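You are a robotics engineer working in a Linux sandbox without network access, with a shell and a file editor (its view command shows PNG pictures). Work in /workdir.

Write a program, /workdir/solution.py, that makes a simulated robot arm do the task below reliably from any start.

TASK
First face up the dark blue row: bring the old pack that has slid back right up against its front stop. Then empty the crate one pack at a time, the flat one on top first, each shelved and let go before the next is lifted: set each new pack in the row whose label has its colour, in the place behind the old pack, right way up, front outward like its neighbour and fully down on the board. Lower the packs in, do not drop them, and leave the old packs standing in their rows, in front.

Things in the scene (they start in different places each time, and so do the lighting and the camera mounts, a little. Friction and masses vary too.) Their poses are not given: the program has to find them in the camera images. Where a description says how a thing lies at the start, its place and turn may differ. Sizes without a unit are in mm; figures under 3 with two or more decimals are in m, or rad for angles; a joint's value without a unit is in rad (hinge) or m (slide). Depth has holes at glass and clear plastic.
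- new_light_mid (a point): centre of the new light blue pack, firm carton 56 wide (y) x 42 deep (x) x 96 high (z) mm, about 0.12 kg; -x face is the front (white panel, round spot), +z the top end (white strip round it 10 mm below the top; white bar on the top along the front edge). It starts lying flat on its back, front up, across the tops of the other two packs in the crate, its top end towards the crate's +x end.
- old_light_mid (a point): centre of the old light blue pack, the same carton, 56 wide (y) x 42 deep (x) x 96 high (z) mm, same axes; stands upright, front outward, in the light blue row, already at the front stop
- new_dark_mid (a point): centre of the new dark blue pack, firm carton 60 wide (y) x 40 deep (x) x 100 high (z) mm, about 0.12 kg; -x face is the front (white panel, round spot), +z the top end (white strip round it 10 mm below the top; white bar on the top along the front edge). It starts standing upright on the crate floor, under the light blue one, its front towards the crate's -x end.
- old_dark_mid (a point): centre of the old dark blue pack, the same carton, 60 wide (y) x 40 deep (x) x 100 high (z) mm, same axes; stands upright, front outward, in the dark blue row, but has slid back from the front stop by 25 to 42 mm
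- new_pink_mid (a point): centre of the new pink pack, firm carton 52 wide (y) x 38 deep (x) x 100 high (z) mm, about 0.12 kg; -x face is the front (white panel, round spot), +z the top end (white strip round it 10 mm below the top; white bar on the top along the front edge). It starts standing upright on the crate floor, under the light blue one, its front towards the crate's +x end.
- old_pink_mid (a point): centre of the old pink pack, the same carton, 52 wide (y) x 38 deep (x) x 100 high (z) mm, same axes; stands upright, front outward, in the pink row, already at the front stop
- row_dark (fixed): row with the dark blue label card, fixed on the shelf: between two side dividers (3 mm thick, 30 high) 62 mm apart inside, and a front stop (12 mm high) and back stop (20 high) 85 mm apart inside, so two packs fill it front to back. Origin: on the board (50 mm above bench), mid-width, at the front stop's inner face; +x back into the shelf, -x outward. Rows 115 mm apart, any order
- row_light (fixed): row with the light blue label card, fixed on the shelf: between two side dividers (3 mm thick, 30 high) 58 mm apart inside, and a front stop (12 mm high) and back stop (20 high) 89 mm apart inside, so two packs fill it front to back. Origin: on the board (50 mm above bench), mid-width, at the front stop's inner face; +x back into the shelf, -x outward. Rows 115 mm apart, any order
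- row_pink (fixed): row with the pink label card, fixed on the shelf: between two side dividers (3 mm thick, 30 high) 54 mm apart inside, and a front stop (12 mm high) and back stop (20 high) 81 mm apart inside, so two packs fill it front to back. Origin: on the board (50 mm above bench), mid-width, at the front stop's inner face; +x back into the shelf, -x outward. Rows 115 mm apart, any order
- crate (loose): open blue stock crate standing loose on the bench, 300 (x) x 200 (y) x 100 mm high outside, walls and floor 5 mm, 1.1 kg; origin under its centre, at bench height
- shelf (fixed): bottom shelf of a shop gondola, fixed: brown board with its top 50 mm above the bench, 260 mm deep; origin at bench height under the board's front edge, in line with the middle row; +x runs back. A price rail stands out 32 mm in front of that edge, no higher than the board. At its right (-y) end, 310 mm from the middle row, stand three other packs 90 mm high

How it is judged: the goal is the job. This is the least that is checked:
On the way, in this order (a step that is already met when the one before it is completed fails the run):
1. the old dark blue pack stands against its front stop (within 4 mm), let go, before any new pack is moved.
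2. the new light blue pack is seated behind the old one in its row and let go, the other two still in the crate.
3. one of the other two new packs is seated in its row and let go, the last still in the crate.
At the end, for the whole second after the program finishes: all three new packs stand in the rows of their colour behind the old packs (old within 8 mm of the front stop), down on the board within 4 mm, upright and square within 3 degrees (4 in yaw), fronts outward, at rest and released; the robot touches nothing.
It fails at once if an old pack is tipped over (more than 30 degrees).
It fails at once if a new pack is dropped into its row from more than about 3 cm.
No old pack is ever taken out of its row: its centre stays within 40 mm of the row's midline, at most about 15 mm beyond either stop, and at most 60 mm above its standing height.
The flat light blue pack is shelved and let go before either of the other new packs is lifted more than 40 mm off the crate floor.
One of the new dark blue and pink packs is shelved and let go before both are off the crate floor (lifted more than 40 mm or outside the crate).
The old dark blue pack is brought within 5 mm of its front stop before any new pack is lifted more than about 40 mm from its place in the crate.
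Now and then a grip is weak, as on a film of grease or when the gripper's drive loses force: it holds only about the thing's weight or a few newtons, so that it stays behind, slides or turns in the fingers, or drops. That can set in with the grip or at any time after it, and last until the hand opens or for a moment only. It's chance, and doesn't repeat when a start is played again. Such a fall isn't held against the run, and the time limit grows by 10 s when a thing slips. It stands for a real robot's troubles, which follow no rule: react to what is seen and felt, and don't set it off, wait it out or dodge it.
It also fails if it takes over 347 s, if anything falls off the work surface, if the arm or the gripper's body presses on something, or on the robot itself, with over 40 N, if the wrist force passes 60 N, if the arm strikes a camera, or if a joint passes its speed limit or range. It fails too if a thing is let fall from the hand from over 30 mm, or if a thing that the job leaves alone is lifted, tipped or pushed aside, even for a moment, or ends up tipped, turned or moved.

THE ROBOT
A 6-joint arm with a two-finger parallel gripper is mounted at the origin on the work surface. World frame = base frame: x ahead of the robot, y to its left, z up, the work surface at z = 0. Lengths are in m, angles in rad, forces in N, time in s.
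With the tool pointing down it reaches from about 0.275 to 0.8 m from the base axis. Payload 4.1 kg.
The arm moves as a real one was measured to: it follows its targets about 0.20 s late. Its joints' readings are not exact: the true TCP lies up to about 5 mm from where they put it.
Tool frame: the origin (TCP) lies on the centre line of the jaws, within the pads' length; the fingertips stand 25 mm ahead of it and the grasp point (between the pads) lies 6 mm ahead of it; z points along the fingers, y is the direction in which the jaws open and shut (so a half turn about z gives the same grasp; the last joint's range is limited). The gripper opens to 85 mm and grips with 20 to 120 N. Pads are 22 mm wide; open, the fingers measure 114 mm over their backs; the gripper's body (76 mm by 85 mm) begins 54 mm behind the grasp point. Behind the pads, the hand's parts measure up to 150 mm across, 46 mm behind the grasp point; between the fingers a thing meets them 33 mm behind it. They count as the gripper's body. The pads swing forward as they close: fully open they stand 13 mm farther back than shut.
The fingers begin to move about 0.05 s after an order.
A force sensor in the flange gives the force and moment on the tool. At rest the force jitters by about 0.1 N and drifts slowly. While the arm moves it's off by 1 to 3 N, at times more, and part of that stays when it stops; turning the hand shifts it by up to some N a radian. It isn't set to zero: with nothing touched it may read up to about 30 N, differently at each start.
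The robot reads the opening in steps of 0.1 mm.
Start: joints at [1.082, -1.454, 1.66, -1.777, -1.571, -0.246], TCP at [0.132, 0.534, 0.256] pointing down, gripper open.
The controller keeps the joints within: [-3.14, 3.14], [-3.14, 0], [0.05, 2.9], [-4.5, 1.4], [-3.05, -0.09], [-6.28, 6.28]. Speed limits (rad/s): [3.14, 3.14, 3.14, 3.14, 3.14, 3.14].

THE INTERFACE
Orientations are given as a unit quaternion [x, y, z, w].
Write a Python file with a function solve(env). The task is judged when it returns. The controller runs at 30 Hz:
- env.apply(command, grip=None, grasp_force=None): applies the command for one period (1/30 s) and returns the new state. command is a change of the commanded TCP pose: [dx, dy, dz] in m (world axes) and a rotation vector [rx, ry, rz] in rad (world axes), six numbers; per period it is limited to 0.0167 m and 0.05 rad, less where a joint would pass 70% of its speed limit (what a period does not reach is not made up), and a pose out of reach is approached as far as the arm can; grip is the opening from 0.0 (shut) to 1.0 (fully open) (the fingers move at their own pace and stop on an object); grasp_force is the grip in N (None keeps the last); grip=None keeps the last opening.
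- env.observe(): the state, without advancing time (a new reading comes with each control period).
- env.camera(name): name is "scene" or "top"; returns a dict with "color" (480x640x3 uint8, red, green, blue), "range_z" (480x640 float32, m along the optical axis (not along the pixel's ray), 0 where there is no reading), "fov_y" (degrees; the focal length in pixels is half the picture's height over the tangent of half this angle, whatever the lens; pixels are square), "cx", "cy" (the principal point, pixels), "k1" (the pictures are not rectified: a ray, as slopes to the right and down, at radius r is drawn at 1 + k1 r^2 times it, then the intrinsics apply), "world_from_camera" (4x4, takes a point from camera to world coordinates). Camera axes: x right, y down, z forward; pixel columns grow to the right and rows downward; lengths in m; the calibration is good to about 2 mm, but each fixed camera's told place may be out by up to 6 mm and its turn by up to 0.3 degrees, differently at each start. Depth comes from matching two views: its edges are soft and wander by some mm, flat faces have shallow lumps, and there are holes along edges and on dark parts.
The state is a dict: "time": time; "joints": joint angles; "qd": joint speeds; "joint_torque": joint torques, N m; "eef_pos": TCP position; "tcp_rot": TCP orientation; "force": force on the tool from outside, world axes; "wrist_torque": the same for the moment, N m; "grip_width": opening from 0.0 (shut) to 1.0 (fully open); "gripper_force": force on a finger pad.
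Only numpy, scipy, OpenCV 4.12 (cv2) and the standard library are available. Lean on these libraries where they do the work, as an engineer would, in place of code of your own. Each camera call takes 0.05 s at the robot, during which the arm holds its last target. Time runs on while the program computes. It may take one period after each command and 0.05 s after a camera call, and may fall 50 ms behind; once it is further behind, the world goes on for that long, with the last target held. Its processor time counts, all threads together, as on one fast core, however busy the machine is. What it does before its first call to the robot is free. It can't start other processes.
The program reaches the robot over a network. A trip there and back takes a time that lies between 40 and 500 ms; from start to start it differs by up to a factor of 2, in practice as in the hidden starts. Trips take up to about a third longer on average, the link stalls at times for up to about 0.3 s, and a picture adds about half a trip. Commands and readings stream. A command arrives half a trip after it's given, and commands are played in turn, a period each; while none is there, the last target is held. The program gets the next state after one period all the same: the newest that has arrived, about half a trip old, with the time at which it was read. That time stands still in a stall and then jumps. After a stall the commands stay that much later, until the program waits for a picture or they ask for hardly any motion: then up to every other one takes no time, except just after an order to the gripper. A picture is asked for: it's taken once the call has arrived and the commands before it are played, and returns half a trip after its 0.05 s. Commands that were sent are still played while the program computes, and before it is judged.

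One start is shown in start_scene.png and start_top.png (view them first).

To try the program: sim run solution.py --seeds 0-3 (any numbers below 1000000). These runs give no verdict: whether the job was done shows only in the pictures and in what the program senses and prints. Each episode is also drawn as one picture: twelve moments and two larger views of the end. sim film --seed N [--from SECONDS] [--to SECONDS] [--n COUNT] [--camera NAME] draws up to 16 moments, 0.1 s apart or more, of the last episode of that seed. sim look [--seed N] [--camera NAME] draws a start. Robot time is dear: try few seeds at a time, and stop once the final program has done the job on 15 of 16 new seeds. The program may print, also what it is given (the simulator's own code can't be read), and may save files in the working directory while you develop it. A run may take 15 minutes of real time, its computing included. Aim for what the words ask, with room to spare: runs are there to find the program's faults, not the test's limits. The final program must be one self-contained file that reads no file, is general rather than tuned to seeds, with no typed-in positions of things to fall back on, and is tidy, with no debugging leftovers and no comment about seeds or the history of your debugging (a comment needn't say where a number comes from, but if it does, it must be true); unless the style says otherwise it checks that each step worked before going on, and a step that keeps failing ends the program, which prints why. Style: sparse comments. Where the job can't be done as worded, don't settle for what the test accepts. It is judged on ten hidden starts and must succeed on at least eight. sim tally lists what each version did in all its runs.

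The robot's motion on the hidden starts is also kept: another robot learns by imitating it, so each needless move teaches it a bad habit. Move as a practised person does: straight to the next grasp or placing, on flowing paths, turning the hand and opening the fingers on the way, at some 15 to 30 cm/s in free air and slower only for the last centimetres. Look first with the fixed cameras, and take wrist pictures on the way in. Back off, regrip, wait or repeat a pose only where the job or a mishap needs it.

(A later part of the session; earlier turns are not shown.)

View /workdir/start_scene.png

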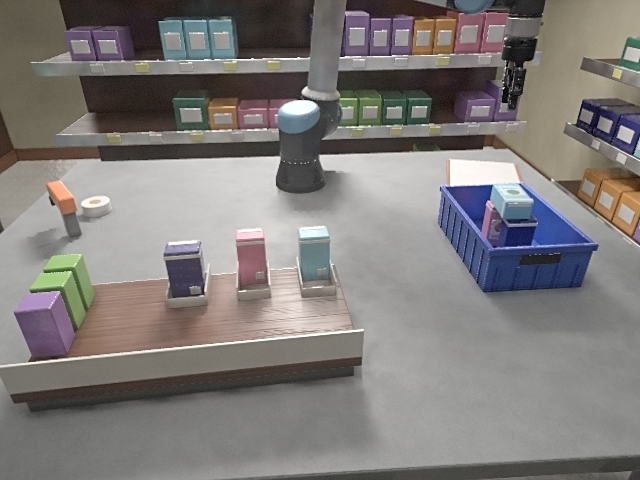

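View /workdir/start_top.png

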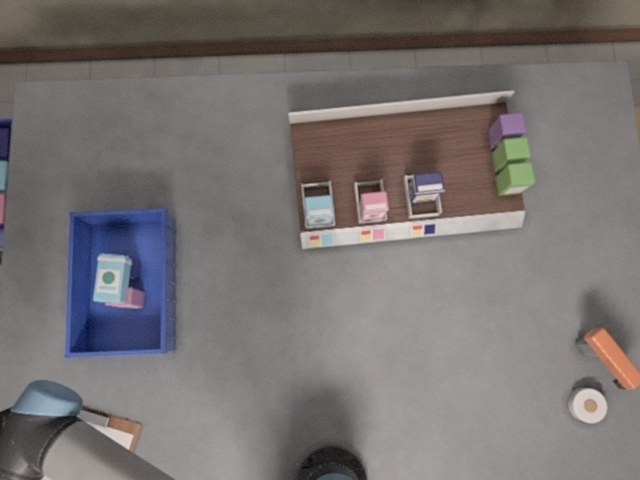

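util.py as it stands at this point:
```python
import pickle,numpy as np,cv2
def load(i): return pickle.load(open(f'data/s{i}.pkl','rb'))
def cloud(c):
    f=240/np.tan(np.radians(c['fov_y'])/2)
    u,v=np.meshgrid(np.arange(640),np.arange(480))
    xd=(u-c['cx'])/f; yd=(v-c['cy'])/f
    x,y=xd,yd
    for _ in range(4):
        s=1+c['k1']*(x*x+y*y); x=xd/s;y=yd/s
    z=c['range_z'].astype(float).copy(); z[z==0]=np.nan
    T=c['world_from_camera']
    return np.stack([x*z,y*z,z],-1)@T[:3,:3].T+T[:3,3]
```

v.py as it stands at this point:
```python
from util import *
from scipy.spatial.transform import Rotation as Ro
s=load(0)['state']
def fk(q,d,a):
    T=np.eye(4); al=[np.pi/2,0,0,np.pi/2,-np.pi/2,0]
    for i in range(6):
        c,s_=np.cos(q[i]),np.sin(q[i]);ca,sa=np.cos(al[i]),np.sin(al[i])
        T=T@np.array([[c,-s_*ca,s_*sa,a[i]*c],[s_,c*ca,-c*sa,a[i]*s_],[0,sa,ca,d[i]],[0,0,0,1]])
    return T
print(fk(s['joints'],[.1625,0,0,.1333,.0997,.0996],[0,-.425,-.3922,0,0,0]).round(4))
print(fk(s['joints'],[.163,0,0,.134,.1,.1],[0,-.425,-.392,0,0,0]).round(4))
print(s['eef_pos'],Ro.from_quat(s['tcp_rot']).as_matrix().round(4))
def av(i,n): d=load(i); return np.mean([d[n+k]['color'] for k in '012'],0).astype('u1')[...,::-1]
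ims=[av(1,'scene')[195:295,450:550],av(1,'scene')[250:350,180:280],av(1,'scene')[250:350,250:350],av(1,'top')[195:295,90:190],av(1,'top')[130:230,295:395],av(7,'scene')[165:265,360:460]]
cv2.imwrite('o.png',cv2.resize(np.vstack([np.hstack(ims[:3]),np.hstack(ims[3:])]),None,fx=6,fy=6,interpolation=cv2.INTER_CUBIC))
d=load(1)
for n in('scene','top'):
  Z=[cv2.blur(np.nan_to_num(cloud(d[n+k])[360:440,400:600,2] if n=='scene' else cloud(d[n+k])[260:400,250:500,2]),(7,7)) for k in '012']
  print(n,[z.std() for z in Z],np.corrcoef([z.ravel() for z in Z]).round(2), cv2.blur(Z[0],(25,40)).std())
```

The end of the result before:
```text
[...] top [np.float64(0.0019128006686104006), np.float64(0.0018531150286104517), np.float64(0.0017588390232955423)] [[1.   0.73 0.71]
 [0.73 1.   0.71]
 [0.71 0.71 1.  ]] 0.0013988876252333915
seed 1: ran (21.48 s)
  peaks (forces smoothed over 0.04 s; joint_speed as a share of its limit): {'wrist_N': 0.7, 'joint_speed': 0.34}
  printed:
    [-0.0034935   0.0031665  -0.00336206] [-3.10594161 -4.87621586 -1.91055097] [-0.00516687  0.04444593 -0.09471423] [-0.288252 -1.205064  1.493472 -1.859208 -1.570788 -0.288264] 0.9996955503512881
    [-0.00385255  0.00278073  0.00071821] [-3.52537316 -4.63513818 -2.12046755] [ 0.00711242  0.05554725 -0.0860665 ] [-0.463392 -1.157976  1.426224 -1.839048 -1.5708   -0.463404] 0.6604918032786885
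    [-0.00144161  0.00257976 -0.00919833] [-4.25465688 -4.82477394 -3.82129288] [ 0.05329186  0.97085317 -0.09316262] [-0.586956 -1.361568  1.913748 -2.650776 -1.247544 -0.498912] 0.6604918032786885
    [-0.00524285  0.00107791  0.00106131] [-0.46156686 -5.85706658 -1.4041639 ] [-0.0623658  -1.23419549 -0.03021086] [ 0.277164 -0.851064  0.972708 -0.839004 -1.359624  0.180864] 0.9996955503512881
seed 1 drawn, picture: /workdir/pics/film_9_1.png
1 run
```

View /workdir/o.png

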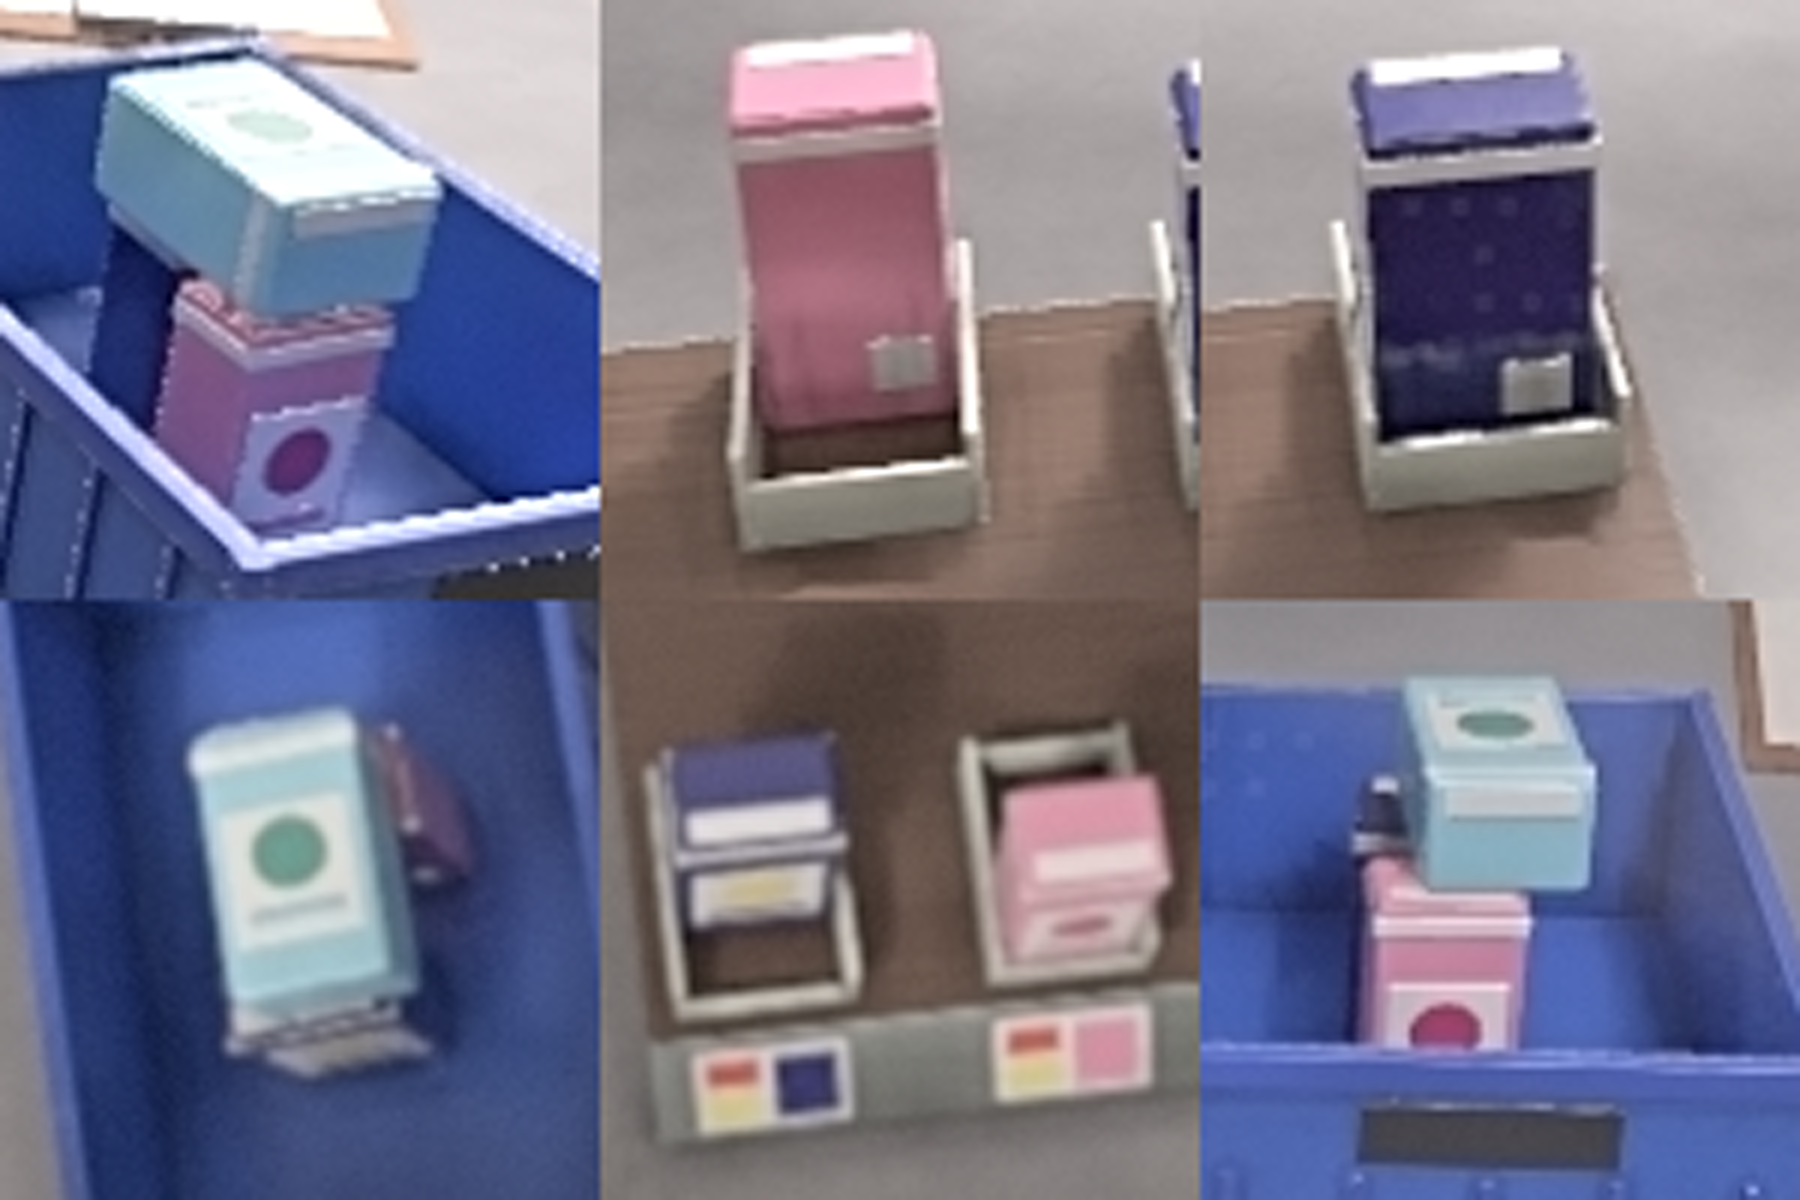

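```bash
cd /workdir; cat >> util.py <<'E'
def proj(c,P):
    T=c['world_from_camera'];f=240/np.tan(np.radians(c['fov_y'])/2)
    q=(np.asarray(P)-T[:3,3])@T[:3,:3]; s=q[...,:2]/q[...,2:]; s=s*(1+c['k1']*(s*s).sum(-1,keepdims=True))
    return s*f+[c['cx'],c['cy']]
E
cat > v.py <<'E'
from util import *
from scipy.spatial.transform import Rotation as Ro
o=pickle.load(open('data/e1.pkl','rb'))
cols=[]
for k in (1,2,3,4):
    s=o[k]['state'];R=Ro.from_quat(s['tcp_rot']).as_matrix(); r=[]
    for n in('scene','sd','top'):
        c=o[k]['top' if n=='top' else 'scene']; u,v=proj(c,s['eef_pos']-R[:,2]*.06).astype(int)
        im=c['color'][...,::-1].copy()
        if n=='sd':
            P=(cloud(c)-s['eef_pos'])@R; im=cv2.applyColorMap(np.clip(np.nan_to_num(P[...,0]+.03)/0.09*255,0,255).astype('u1'),cv2.COLORMAP_TURBO); im[np.isnan(P[...,2])]=0
        a,b=proj(c,s['eef_pos']).round().astype(int); im[b,a]=(0,0,255)
        im=cv2.copyMakeBorder(im,80,80,80,80,0)
        r.append(im[v:v+160,u:u+160])
    cols.append(np.vstack(r))
cv2.imwrite('o.png',cv2.resize(np.hstack(cols),None,fx=3,fy=3,interpolation=cv2.INTER_CUBIC))
for p,s in o['log'][:210:4]: print(round(s['time'],2),(p*1000).round(1),(s['eef_pos']*1000).round(1),s['force'].round(1),s['wrist_torque'].round(2),round(s['grip_width'],3))
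E
python3 v.py
```

View /workdir/o.png

```text
0.99 [132.2 533.8 256.3] [132.2 533.9 256.3] [ 0.7 -5.3 -2.6] [-0.05  0.   -0.05] 1.0
1.16 [132.8 533.2 256.2] [132.2 533.9 256.3] [ 0.5 -5.2 -2.2] [-0.07  0.01 -0.06] 1.0
1.27 [135.4 530.2 256. ] [132.2 533.9 256.3] [ 0.7 -5.2 -2.2] [-0.06  0.01 -0.06] 1.0
1.46 [141.3 523.4 255.3] [132.2 533.9 256.3] [ 0.8 -5.  -2.2] [-0.05  0.02 -0.06] 1.0
1.52 [151.2 512.  254.2] [132.2 533.8 256.3] [ 0.8 -5.2 -2.2] [-0.05  0.02 -0.04] 1.0
1.62 [165.7 495.4 252.6] [132.4 533.7 256.3] [ 0.6 -5.  -2.2] [-0.05  0.02 -0.05] 1.0
1.84 [184.8 473.4 250.5] [134.7 531.  256. ] [ 0.2 -4.6 -1.7] [-0.05  0.03 -0.05] 1.0
1.99 [208.4 446.2 247.9] [139.2 525.9 255.5] [ 0.2 -4.2 -2. ] [-0.01  0.05 -0.06] 1.0
2.08 [236.3 414.2 244.8] [144.2 520.1 255. ] [ 0.9 -3.8 -2.4] [-0.02  0.05 -0.05] 1.0
2.19 [267.8 378.  241.3] [152.8 510.5 254.1] [ 1.  -3.4 -2.8] [-0.02  0.07 -0.06] 1.0
2.4 [302.3 338.3 237.5] [177.7 482.3 251.4] [ 0.3 -5.3 -1. ] [-0.01  0.06 -0.05] 1.0
2.5 [338.8 296.3 233.4] [193.7 464.3 249.7] [ 0.5 -4.  -2.2] [-0.01  0.06 -0.06] 1.0
2.63 [376.6 252.9 229.2] [218.9 436.  247. ] [-0.1 -4.6 -1.5] [-0.01  0.06 -0.05] 1.0
2.78 [414.6 209.2 225. ] [251.9 398.7 243.4] [-0.5 -4.4 -0.1] [ 0.    0.05 -0.05] 1.0
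2.92 [451.9 166.3 220.9] [286.9 359.1 239.5] [-1.6 -5.3 -1.6] [-0.02  0.06 -0.07] 1.0
3.06 [487.5 125.3 216.9] [322.3 318.9 235.6] [-1.6 -6.3 -3.2] [-0.02  0.05 -0.07] 1.0
3.16 [520.6  87.3 213.2] [350.  287.4 232.5] [-0.1 -6.4 -2.3] [-0.04  0.06 -0.08] 1.0
3.31 [550.3  53.1 209.9] [392.2 239.2 227.8] [-1.9 -4.2 -2.8] [-0.03  0.05 -0.07] 1.0
3.4 [576.2  23.4 207.1] [417.9 209.6 225. ] [-1.1 -6.4 -2. ] [-0.04  0.05 -0.08] 1.0
3.6 [597.6  -1.2 204.7] [472.3 146.6 219.2] [-2.  -5.9 -4.2] [-0.05  0.03 -0.09] 1.0
3.73 [614.3 -20.5 202.8] [504.1 109.6 215.7] [-0.9 -4.7 -3.7] [-0.05  0.03 -0.09] 1.0
3.83 [626.5 -34.5 201.5] [527.7  82.  213.1] [-1.9 -5.9 -3. ] [-0.05  0.03 -0.08] 1.0
3.96 [634.3 -43.5 200.6] [556.1  48.6 209.9] [-3.6 -5.3 -4.4] [-0.05  0.02 -0.09] 1.0
4.12 [638.4 -48.2 200.2] [586.   13.5 206.4] [-3.  -5.9 -2.1] [-0.05  0.02 -0.09] 1.0
4.26 [639.9 -49.8 200. ] [604.4  -8.2 204.2] [-2.6 -6.4 -2.1] [-0.05  0.02 -0.1 ] 1.0
4.4 [640. -50. 200.] [619.  -25.4 202.5] [-3.1 -4.9 -1.2] [-0.04  0.01 -0.1 ] 1.0
4.46 [640. -50. 200.] [623.8 -31.  201.9] [-3.  -5.3 -1.9] [-0.03  0.01 -0.1 ] 1.0
4.58 [640. -50. 200.] [631.7 -40.3 200.9] [-2.8 -5.4 -1.6] [-0.03  0.02 -0.1 ] 1.0
4.69 [640. -50. 200.] [635.9 -45.3 200.5] [-2.8 -5.5 -2.7] [-0.04  0.02 -0.09] 1.0
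4.92 [640. -50. 200.] [639.5 -49.4 200. ] [-3.4 -4.8 -2.1] [-0.01  0.03 -0.1 ] 1.0
5.07 [640. -50. 200.] [639.9 -49.9 200. ] [-3.3 -5.2 -2. ] [-0.    0.06 -0.1 ] 1.0
5.17 [640. -50. 200.] [639.9 -49.9 200. ] [-3.3 -4.8 -1.9] [-0.01  0.05 -0.09] 1.0
5.33 [640. -50. 200.] [640. -50. 200.] [-3.3 -4.9 -1.7] [ 0.    0.04 -0.09] 1.0
5.46 [640. -50. 200.] [640. -50. 200.] [-3.2 -4.8 -2. ] [ 0.    0.05 -0.08] 1.0
6.78 [640.  -50.1 200. ] [640. -50. 200.] [-3.3 -4.9 -1.9] [-0.01  0.05 -0.1 ] 1.0
6.89 [640.  -53.2 200. ] [640. -50. 200.] [-3.5 -4.9 -1.8] [ 0.    0.05 -0.09] 1.0
7.05 [640.  -62.4 200. ] [640. -50. 200.] [-3.2 -4.9 -2.1] [-0.01  0.04 -0.1 ] 1.0
7.15 [640.  -78.2 200. ] [640. -50. 200.] [-3.3 -4.8 -1.8] [ 0.    0.04 -0.09] 0.947
7.28 [640.  -98.8 200. ] [640.  -50.4 200. ] [-3.2 -4.8 -2. ] [ 0.02  0.04 -0.08] 0.735
7.42 [ 640.  -121.2  200. ] [640.  -53.7 200. ] [-3.6 -4.5 -2.2] [ 0.07  0.05 -0.08] 0.66
7.58 [ 640.  -141.8  200. ] [640.1 -63.6 200. ] [-3.4 -4.4 -2.1] [ 0.05  0.06 -0.1 ] 0.66
7.72 [ 640.  -157.6  200. ] [640.1 -79.2 200. ] [-3.  -4.4 -1.6] [ 0.04  0.05 -0.09] 0.66
7.83 [ 640.  -166.8  200. ] [640.2 -93.4 200. ] [-3.9 -3.4 -1.1] [ 0.02  0.05 -0.08] 0.66
7.97 [ 640.  -169.9  200. ] [ 640.2 -113.6  200. ] [-2.3 -4.3 -1.9] [ 0.01  0.04 -0.09] 0.66
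8.11 [ 640. -170.  200.] [ 640.2 -134.4  200. ] [-3.  -5.3 -2. ] [-0.1   0.04 -0.09] 0.66
8.22 [ 640. -170.  200.] [ 640.1 -146.4  200. ] [-3.  -4.  -3.4] [-0.01  0.07 -0.08] 0.66
8.35 [ 640. -170.  200.] [ 640.1 -158.3  200. ] [-3.7 -5.1 -2.3] [-0.04  0.05 -0.09] 0.66
8.5 [ 640. -170.  200.] [ 640.  -166.3  200. ] [-2.9 -4.9 -2.2] [-0.04  0.05 -0.1 ] 0.66
8.62 [ 640. -170.  200.] [ 640.  -168.8  200. ] [-3.3 -4.5 -2.4] [-0.02  0.06 -0.09] 0.66
8.75 [ 640. -170.  200.] [ 640.  -169.7  200. ] [-3.1 -4.7 -2.1] [-0.    0.05 -0.08] 0.66
8.89 [ 640. -170.  200.] [ 640.  -169.9  200. ] [-3.2 -4.8 -2.1] [ 0.    0.06 -0.08] 0.66
9.03 [ 640. -170.  200.] [ 640. -170.  200.] [-3.2 -4.5 -2.2] [ 0.    0.05 -0.09] 0.66
9.18 [ 640. -170.  200.] [ 640. -170.  200.] [-3.2 -4.7 -2.1] [-0.    0.05 -0.09] 0.66
```

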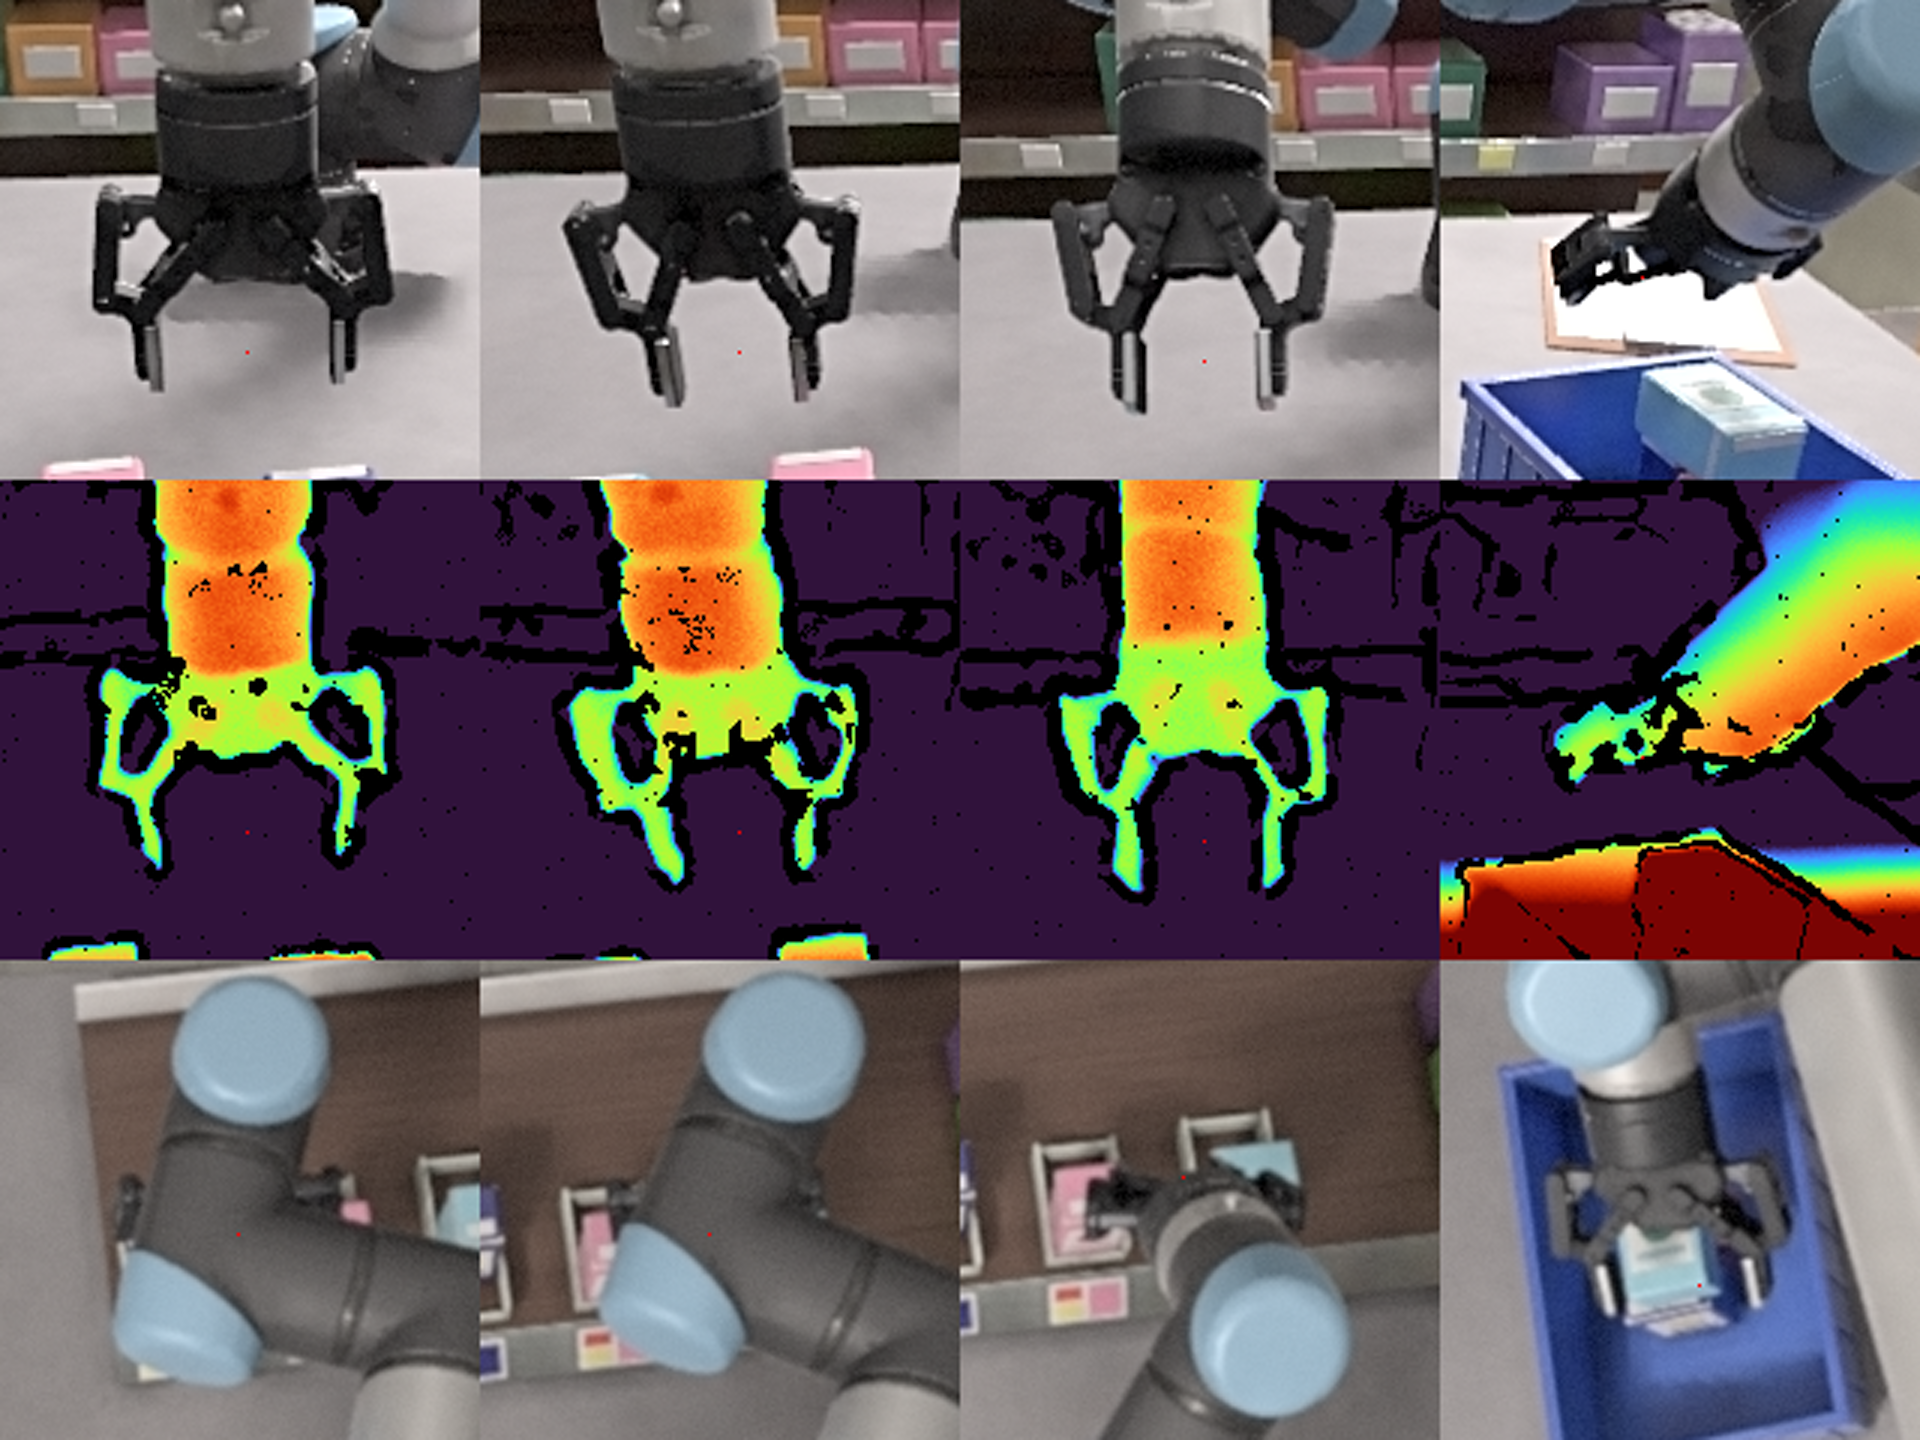

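```bash
cd /workdir; mkdir -p src; cat > src/a_vision.py <<'E'
"""Face up the dark blue row, then shelve the three new packs from the crate.

Poses are 4x4 matrices in the scene camera's frame, levelled on the bench. The top camera is
registered to that frame by things both see, and the arm by a picture of its hand.
"""
from collections import namedtuple
from itertools import product

import cv2
import numpy as np
from scipy import ndimage
from scipy.spatial.transform import Rotation

cv2.setNumThreads(1)

SIZE = {"light": np.array([.042, .056, .096]),
        "dark": np.array([.040, .060, .100]),
        "pink": np.array([.038, .052, .100])}
HUE = {"light": 190., "dark": 247., "pink": 338.}
BOARD, ROW_PITCH, WALL = .050, .115, .003
DIVIDER, FRONT_STOP, BACK_STOP = .030, .012, .020
SIDE_PLAY, END_PLAY = .002, .005
CRATE, CRATE_WALL = np.array([.300, .200, .100]), .005
STROKE, WRIST_RADIUS = .085, .0375
X, Y, Z = np.eye(3)

Box = namedtuple("Box", "pose size marks", defaults=[()])


class Failure(Exception):
    """A step that cannot be completed."""


# ---------------------------------------------------------------- geometry

def pose(position=(0, 0, 0), rotvec=(0, 0, 0)):
    T = np.eye(4)
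    T[:3, :3] = cv2.Rodrigues(np.array(rotvec, float))[0]
    T[:3, 3] = position
    return T


def inv(T):
    return np.linalg.inv(T)


def local(T, points):
    return (points - T[:3, 3]) @ T[:3, :3]


def world(T, points):
    return np.asarray(points) @ T[:3, :3].T + T[:3, 3]


def rotvec(T):
    return Rotation.from_matrix(T[:3, :3]).as_rotvec()


def angle(A, B):
    return np.linalg.norm(rotvec(inv(A) @ B))


def corners(box):
    return world(box.pose, np.array(list(product((-.5, .5), repeat=3))) * box.size)


def span(T, xs, ys, zs):
    """The box between the given limits in frame T."""
    limits = np.array([xs, ys, zs], float)
    return Box(T @ pose(limits.mean(1)), abs(limits[:, 1] - limits[:, 0]))


def planar_match(source, target):
    """The shift and turn about z that best lays one set of points on another."""
    a, b = source - source.mean(0), target - target.mean(0)
    T = pose(rotvec=Z * np.arctan2(np.cross(a, b)[:, 2].sum(), (a * b)[:, :2].sum()))
    T[:2, 3] = (target.mean(0) - world(T, source.mean(0)))[:2]
    return T


def clearance(first, second):
    """Least gap between two sets of boxes, by separating axes; negative where they overlap."""
    A, B = np.array([b.pose for b in first]), np.array([b.pose for b in second])
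    a, b = np.broadcast_arrays(A[:, None, :3, :3].swapaxes(2, 3), B[None, :, :3, :3].swapaxes(2, 3))
    crossed = np.cross(a[:, :, :, None], b[:, :, None]).reshape(len(A), len(B), 9, 3)
    axes = np.concatenate([a, b, crossed], 2) + 1e-9
    axes /= np.linalg.norm(axes, axis=3, keepdims=True)
    gap = abs(axes @ (A[:, None, :3, 3:] - B[None, :, :3, 3:]))
    gap -= abs(axes @ a.swapaxes(2, 3)) @ np.array([s.size for s in first])[:, None, :, None] / 2
    gap -= abs(axes @ b.swapaxes(2, 3)) @ np.array([s.size for s in second])[None, :, :, None] / 2
    return gap.max(2).min()


# ---------------------------------------------------------------- shapes

def pack_box(name, T):
    """A pack with its white marks: (face axis, face side, limits along the next two axes)."""
    d, w, h = SIZE[name] / 2
    strip = (h - .0135, h - .0065)
    marks = [(0, side, (-w, w), strip) for side in (-1, 1)]
    marks += [(1, side, strip, (-d, d)) for side in (-1, 1)]
    marks += [(2, 1, (-d + .002, -d + .014), (-.8 * w, .8 * w)),
              (0, -1, (-.76 * w, .76 * w), (-.58 * h, .42 * h)),
              (0, 1, (.15 * w, .8 * w), (-.82 * h, -.5 * h))]
    return Box(T, SIZE[name], marks)


def row_walls(name, T):
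    """Front stop, back stop, right divider and left divider."""
    length, half = 2 * SIZE[name][0] + END_PLAY, (SIZE[name][1] + SIDE_PLAY) / 2
    return [span(T, (-WALL, 0), (-half, half), (0, FRONT_STOP)),
            span(T, (length, length + WALL), (-half, half), (0, BACK_STOP)),
            span(T, (-WALL, length + WALL), (-half - WALL, -half), (0, DIVIDER)),
            span(T, (-WALL, length + WALL), (half, half + WALL), (0, DIVIDER))]


def in_row(name, gap, y=0., yaw=0.):
    """Pose in its row of an upright pack whose front is `gap` behind the front stop."""
    return pose((gap + SIZE[name][0] / 2, y, SIZE[name][2] / 2), Z * yaw)


def row_scene(name, T, packs, eye):
    """A row's walls and packs, ordered far to near."""
    x, y, _ = local(T, eye)
    half = SIZE[name][1] / 2
    near = (x < 0, x > 2 * SIZE[name][0], y < -half, y > half)
    walls = row_walls(name, T)
    packs = sorted(packs, key=lambda P: -abs(local(T, P[:3, 3])[0] - x))
    return ([w for w, n in zip(walls, near) if not n] + [pack_box(name, P) for P in packs]
            + [w for w, n in zip(walls, near) if n])


def fingertip(opening):
    return .025 - .013 * (opening / STROKE) ** 2


def finger_boxes(T, opening):
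    tip, half = fingertip(opening), opening / 2
    boxes = []
    for side in (-1, 1):
        boxes += [span(T, (-.011, .011), (side * half, side * (half + .007)), (tip - .0375, tip)),
                  span(T, (-.008, .008), (side * (half + .007), side * (half + .013)),
                       (tip - .0375, tip - .004))]
    return boxes


# ---------------------------------------------------------------- cameras

class View:
    """One picture, with its corrected camera pose and its point cloud."""
    rays = {}

    def __init__(self, shot, correction):
        self.T = correction @ shot["world_from_camera"]
        self.eye = self.T[:3, 3]
        self.shot, self.k1 = shot, shot["k1"]
        self.centre = np.array([shot["cx"], shot["cy"]])
        self.depth = np.where(shot["range_z"] > 0, shot["range_z"], np.nan)
        self.focal = len(self.depth) / 2 / np.tan(np.radians(shot["fov_y"]) / 2)
        self.points = world(self.T.astype("f4"), self.pixel_rays() * self.depth[..., None])
        self.colour = cv2.GaussianBlur(shot["color"].astype("f4"), (0, 0), .7)
        self.hue, self.saturation, self.value = cv2.split(
            cv2.cvtColor(self.colour / 255, cv2.COLOR_RGB2HSV))

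    def pixel_rays(self):
        key = (self.focal, self.k1, *self.centre)
        if key not in self.rays:
            drawn = (np.dstack(np.indices(self.depth.shape)[::-1]) - self.centre) / self.focal
            slope = drawn
            for _ in range(3):
                slope = drawn / (1 + self.k1 * (slope[..., :1] ** 2 + slope[..., 1:] ** 2))
            self.rays[key] = np.dstack([slope, np.ones(self.depth.shape)]).astype("f4")
        return self.rays[key]

    def project(self, points):
        p = local(self.T, points)
        slope = p[..., :2] / p[..., 2:]
        return slope * (1 + self.k1 * (slope ** 2).sum(-1, keepdims=True)) * self.focal + self.centre

    def coloured(self, hue, tolerance, saturation=.15):
        off = abs(self.hue - hue)
        return (np.minimum(off, 360 - off) < tolerance) & (self.saturation > saturation)

    def outline(self, boxes, grow=0):
        mask = np.zeros(self.depth.shape, "u1")
        for box in boxes:
            hull = cv2.convexHull(np.round(self.project(corners(box)) * 16).astype("i4"))
            cv2.fillConvexPoly(mask, hull, 1, shift=4)
        return grown(mask, grow)


def grown(mask, pixels):
    disc = cv2.getStructuringElement(cv2.MORPH_ELLIPSE, (2 * pixels + 1,) * 2)
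    return cv2.dilate(mask.astype("u1"), disc) > 0


def levelling(view):
    """The correction that puts the bench top at z = 0."""
    p = view.points[::3, ::3].reshape(-1, 3).astype(float)
    p = p[(abs(p[:, 2]) < .025) & (p[:, 0] > .15) & (np.hypot(p[:, 0], p[:, 1]) < .9)]
    for _ in range(5):
        A = np.c_[p[:, :2], np.ones(len(p))]
        plane = np.linalg.lstsq(A, p[:, 2], rcond=None)[0]
        error = p[:, 2] - A @ plane
        p = p[abs(error) < 2.5 * error.std()]
    middle = p.mean(0)
    return pose(middle * (1, 1, 0), (-plane[1], plane[0], 0)) @ pose(-middle)


# ---------------------------------------------------------------- model fitting

class Patch:
    """Compares part of a picture with a soft-edged drawing of boxes (listed far to near)."""
    SHARPNESS, COLOUR_NOISE, DEPTH_NOISE = .85, 14., .0006

    def __init__(self, view, boxes, hidden=()):
        self.view = view
        quads, self.owner, self.parent, self.normals = [], [], [], []
        for i, box in enumerate(boxes):
            eye = local(box.pose, view.eye)
            for axis in np.flatnonzero(abs(eye) > box.size / 2 + .002):
                side, (n, a, b) = np.sign(eye[axis]), np.roll(box.size / 2, -axis)
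                face = len(quads)
                marks = [m[2:] for m in box.marks if m[:2] == (axis, side)]
                for (a0, a1), (b0, b1) in [((-a, a), (-b, b))] + marks:
                    quad = np.c_[[side * n] * 4, (a0, a1, a1, a0), (b0, b0, b1, b1)]
                    quads.append(np.roll(quad, axis, 1)[::int(side)])
                    self.owner.append(i)
                    self.parent.append(face)
                    self.normals.append(side * np.eye(3)[axis])
        self.quads, self.owner, self.parent = map(np.array, (quads, self.owner, self.parent))
        self.is_face = self.parent == np.arange(len(quads))

        vertices = np.vstack([corners(b) for b in boxes])
        drawn = view.project(vertices)
        limit = np.array(view.depth.shape[::-1])
        low = np.clip(drawn.min(0).astype(int) - 10, 0, limit - 2)
        high = np.clip(drawn.max(0).astype(int) + 11, low + 2, limit)
        window = np.s_[low[1]:high[1], low[0]:high[0]]
        inside = view.outline(boxes)[window]
        covered = view.depth[window] < local(view.T, vertices)[:, 2].min() - .015
        covered = grown(covered | view.outline(hidden)[window], 2)
        use = grown(inside, 3) & ~covered
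        nearest = ndimage.distance_transform_edt(grown(inside, 2) | covered, return_indices=True)[1]
        self.background = view.colour[window][tuple(nearest)][use]
        self.seen, self.points = view.colour[window][use], view.points[window][use]
        rows, columns = np.nonzero(use)
        self.origin, self.pixels = low, np.array([columns, rows, np.ones(len(rows))], "f4")
        self.weight = np.ones(len(rows), "f4")

    def draw(self, boxes):
        """Each quad's share of each pixel, and how far each pixel lies inside its edges."""
        T = np.array([b.pose for b in boxes])[self.owner]
        q = self.view.project(self.quads @ T[:, :3, :3].swapaxes(1, 2) + T[:, None, :3, 3]) - self.origin
        edge = np.roll(q, -1, 1) - q
        normal = edge[..., ::-1] * (1, -1) / (np.linalg.norm(edge, axis=2, keepdims=True) + 1e-9)
        inward = np.dstack([normal, -(normal * q).sum(2)]).astype("f4") @ self.pixels
        step = np.tanh(inward * self.SHARPNESS)
        share = np.maximum(step[:, 0] + step[:, 2], 0) * np.maximum(step[:, 1] + step[:, 3], 0) / 4
        clear = np.ones(share.shape[1], "f4")
        for i in reversed(range(len(boxes))):
            total = share[(self.owner == i) & self.is_face].sum(0)
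            share[self.owner == i] *= clear / np.maximum(total, 1)
            clear *= 1 - np.minimum(total, 1)
        for i in np.flatnonzero(~self.is_face):
            share[self.parent[i]] -= share[i]
        return share, clear, inward

    def adapt(self, boxes):
        """Estimate the face colours, the outlier weights and which depth points lie on which face."""
        share, clear, inward = self.draw(boxes)
        target = self.seen - clear[:, None] * self.background
        kind = 2 * self.owner + self.is_face
        alike = (kind[:, None] == kind) @ share ** 2
        usual = alike @ self.seen / (alike.sum(1, keepdims=True) + 1e-6)
        for _ in range(2):
            A = share * self.weight ** 2
            self.colours = np.linalg.solve(A @ share.T + .5 * np.eye(len(A)),
                                           A @ target + .5 * usual).astype("f4")
            error = ((share.T @ self.colours - target) ** 2).mean(1)
            self.weight = 1 / np.sqrt(1 + error / self.COLOUR_NOISE ** 2)
        self.area = share.sum(1)
        self.on_face = {}
        for i in np.flatnonzero(self.is_face):
            points = self.points[(inward[i].min(0) > 4) & (share[self.parent == i].sum(0) > .995)]
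            self.on_face[i] = points[abs(self.height(boxes, i, points)) < .008]

    def height(self, boxes, face, points):
        return (local(boxes[self.owner[face]].pose, points) - self.quads[face, 0]) @ self.normals[face]

    def residual(self, boxes, use_depth):
        share, clear, _ = self.draw(boxes)
        error = share.T @ self.colours + clear[:, None] * self.background - self.seen
        parts = [(error * self.weight[:, None]).ravel() / self.COLOUR_NOISE]
        if use_depth:
            parts += [self.height(boxes, i, p) / self.DEPTH_NOISE for i, p in self.on_face.items()]
        return np.concatenate(parts)


def fit(views, model, start, spread, use_depth=False, hidden=(), extra=None, rounds=3):
    """Refine the parameters of model(parameters, view) -> boxes by reweighted Gauss-Newton."""
    start, spread = np.array(start, float), np.array(spread, float)
    x = start.copy()

    def residual(p):
        parts = [patch.residual(model(p, patch.view), use_depth) for patch in patches]
        return np.concatenate(parts + [(p - start) / spread] + ([extra(p)] if extra else []))

    for _ in range(rounds):
        patches = [Patch(view, model(x, view), hidden) for view in views]
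        jacobian = None
        for _ in range(4):
            for patch in patches:
                patch.adapt(model(x, patch.view))
            r = residual(x)
            if jacobian is None:
                jacobian = np.array([residual(x + d) - r for d in np.eye(len(x)) * 1e-4]) / 1e-4
            x = x - np.linalg.solve(jacobian @ jacobian.T, jacobian @ r)
    return x


def blobs(view, mask, least):
    count, labels, stats, _ = cv2.connectedComponentsWithStats(mask.astype("u1"))
    return [labels == i for i in range(1, count) if stats[i, cv2.CC_STAT_AREA] >= least]


def rectangle(points):
    """Pose (x along the longer side, pointing away from the robot) and sides of the bounding rectangle."""
    centre, sides, turn = cv2.minAreaRect(np.ascontiguousarray(points[:, :2], "f4"))
    turn = (turn + 90 * (sides[1] > sides[0]) + 90) % 180 - 90
    return pose((*centre, 0), Z * np.radians(turn)), np.sort(sides)[::-1]


def find_crate(top):
    height = top.points[..., 2]
    for blob in blobs(top, top.coloured(226, 14, .35), 3000):
        rim = blob & (abs(height - CRATE[2] + .008) < .02)
        if rim.sum() > 200:
            rays = top.points[rim] - top.eye
            level = top.eye + rays * ((np.minimum(height[rim] + .008, CRATE[2]) - top.eye[2]) / rays[:, 2])[:, None]
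            T, sides = rectangle(level)
            if np.all(abs(sides - CRATE[:2]) < .035):
                return T
    raise Failure("the crate is not in view")


def find_tops(top, crate):
    """Rough centres of the old packs' tops, and the rough pose of the flat pack."""
    old, flat = {}, None
    for blob in blobs(top, abs(top.points[..., 2] - .150) < .018, 200):
        T, sides = rectangle(top.points[blob])
        if np.all(abs(local(crate, T[:3, 3])[:2]) < CRATE[:2] / 2):
            flat = T @ pose(Z * (CRATE_WALL + SIZE["dark"][2] + SIZE["light"][0] / 2), Y * np.pi / 2)
        elif sides[0] < .085:
            for name in SIZE:
                share = top.coloured(HUE[name], 17)[blob].mean()
                if share > old.get(name, (.2,))[0]:
                    old[name] = share, top.points[blob].mean(0)
    if flat is None or len(old) < 3:
        raise Failure("the packs are not all in view")
    return {name: centre for name, (_, centre) in old.items()}, flat


def fit_row(view, name, row, gap, use_depth=False):
    """Poses of a row and of its old pack."""
    def poses(p):
        T = row @ pose((p[0], p[1], p[4] if use_depth else 0))
        return T, T @ in_row(name, p[2], p[3])

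    def model(p, view):
        T, pack = poses(p)
        return row_scene(name, T, [pack], view.eye)

    n = 4 + use_depth
    return poses(fit([view], model, (0, 0, gap, 0, 0)[:n], (.003, .003, .003, .0003, .003)[:n], use_depth))
E
cat > t1.py <<'E'
import os; os.environ['OPENBLAS_NUM_THREADS']='1'
exec(open('src/a_vision.py').read())
from util import load
import time
np.set_printoptions(precision=1,suppress=True,linewidth=200)
def show(view,boxes,hidden=()):
    p=Patch(view,boxes,hidden);p.adapt(boxes);s,c,_=p.draw(boxes)
    im=view.colour.copy(); u,v=(p.pixels[:2].T+p.origin).astype(int).T
    im[v,u]=s.T@p.colours+c[:,None]*p.background
    a,b=int(u.mean()),int(v.mean()); w=np.s_[b-45:b+45,a-40:a+40]
    return np.clip(np.hstack([view.colour[w],im[w],128+2*(im-view.colour)[w]]),0,255).astype('u1')[...,::-1]
ims=[]
for i in range(8):
    d=load(i);t=time.process_time()
    V={}
    for n in('top','scene'):
        V[n]=View(d[n+'0'],levelling(View(d[n+'0'],np.eye(4))))
    top=V['top'];sc=V['scene']
    crate=find_crate(top);old,flat=find_tops(top,crate)
    print(i,'crate',crate[:2,3]*1000,np.degrees(rotvec(crate)[2]).round(1),'flat',local(crate,flat[:3,3])*1000,time.process_time()-t)
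    dv=old['light']-old['pink']-X*.002; dv*=np.sign(dv[1]); yaw=np.arctan2(-dv[0],dv[1])
    base=pose((*old['pink'][:2],BOARD),Z*yaw)@pose(-X*.019)
    R={}
    for n in SIZE:
        l=local(base,old[n]); row=base@pose(Y*round(l[1]/.115)*.115); gap=l[0]-SIZE[n][0]/2
        r,p=fit_row(top,n,row,gap); g=local(r,p[:3,3])-in_row(n,0)[:3,3]
        P=local(p,sc.points[sc.coloured(HUE[n],20)]); P=P[(abs(P[:,0]-.02)<.04)&(abs(P[:,1])<.055)&(abs(P[:,2]-.005)<.02)]
        sh=np.array([np.percentile(P[:,0],60)-SIZE[n][0]/2,np.percentile(P[:,1],[3,97]).mean(),0])
        r2,p2=fit_row(sc,n,r@pose(sh),g[0]); g2=local(r2,p2[:3,3])-in_row(n,0)[:3,3]
        r3,p3=fit_row(sc,n,r2,g2[0],True); g3=local(r3,p3[:3,3])-in_row(n,0)[:3,3]
        print('  ',n,'top',local(row,r[:3,3])*1e3,g*1e3,'sh',sh*1e3,'scene',local(r,r2[:3,3])*1e3,g2*1e3,'depth',local(r2,r3[:3,3])*1e3,g3*1e3)
        R[n]=(row,r,r2,r3)
        if i in(3,4): ims.append(np.hstack([show(top,row_scene(n,r,[p],top.eye)),show(sc,row_scene(n,r2,[p2],sc.eye))]))
    A=np.array([[T[:3,3] for T in R[n]] for n in R])
    print('   resid',[((world(planar_match(A[:,0],A[:,k]),A[:,0])-A[:,k])[:,:2]*1e3).T.ravel() for k in(1,2,3)],time.process_time()-t)
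cv2.imwrite('o.png',cv2.resize(np.vstack(ims),None,fx=3,fy=3,interpolation=cv2.INTER_NEAREST))
E
python3 t1.py
```

View /workdir/o.png

```text
0 crate [358.5 290.7] -12.0 flat [ -2.6  -6.2 126. ] 0.07257596499999996
Traceback (most recent call last):
  File "/workdir/t1.py", line 30, in <module>
    r3,p3=fit_row(sc,n,r2,g2[0],True); g3=local(r3,p3[:3,3])-in_row(n,0)[:3,3]
          ~~~~~~~^^^^^^^^^^^^^^^^^^^^
  File "<string>", line 375, in fit_row
  File "<string>", line 318, in fit
ValueError: matmul: Input operand 1 has a mismatch in its core dimension 0, with gufunc signature (n?,k),(k,m?)->(n?,m?) (size 10050 is different from 10051)
```

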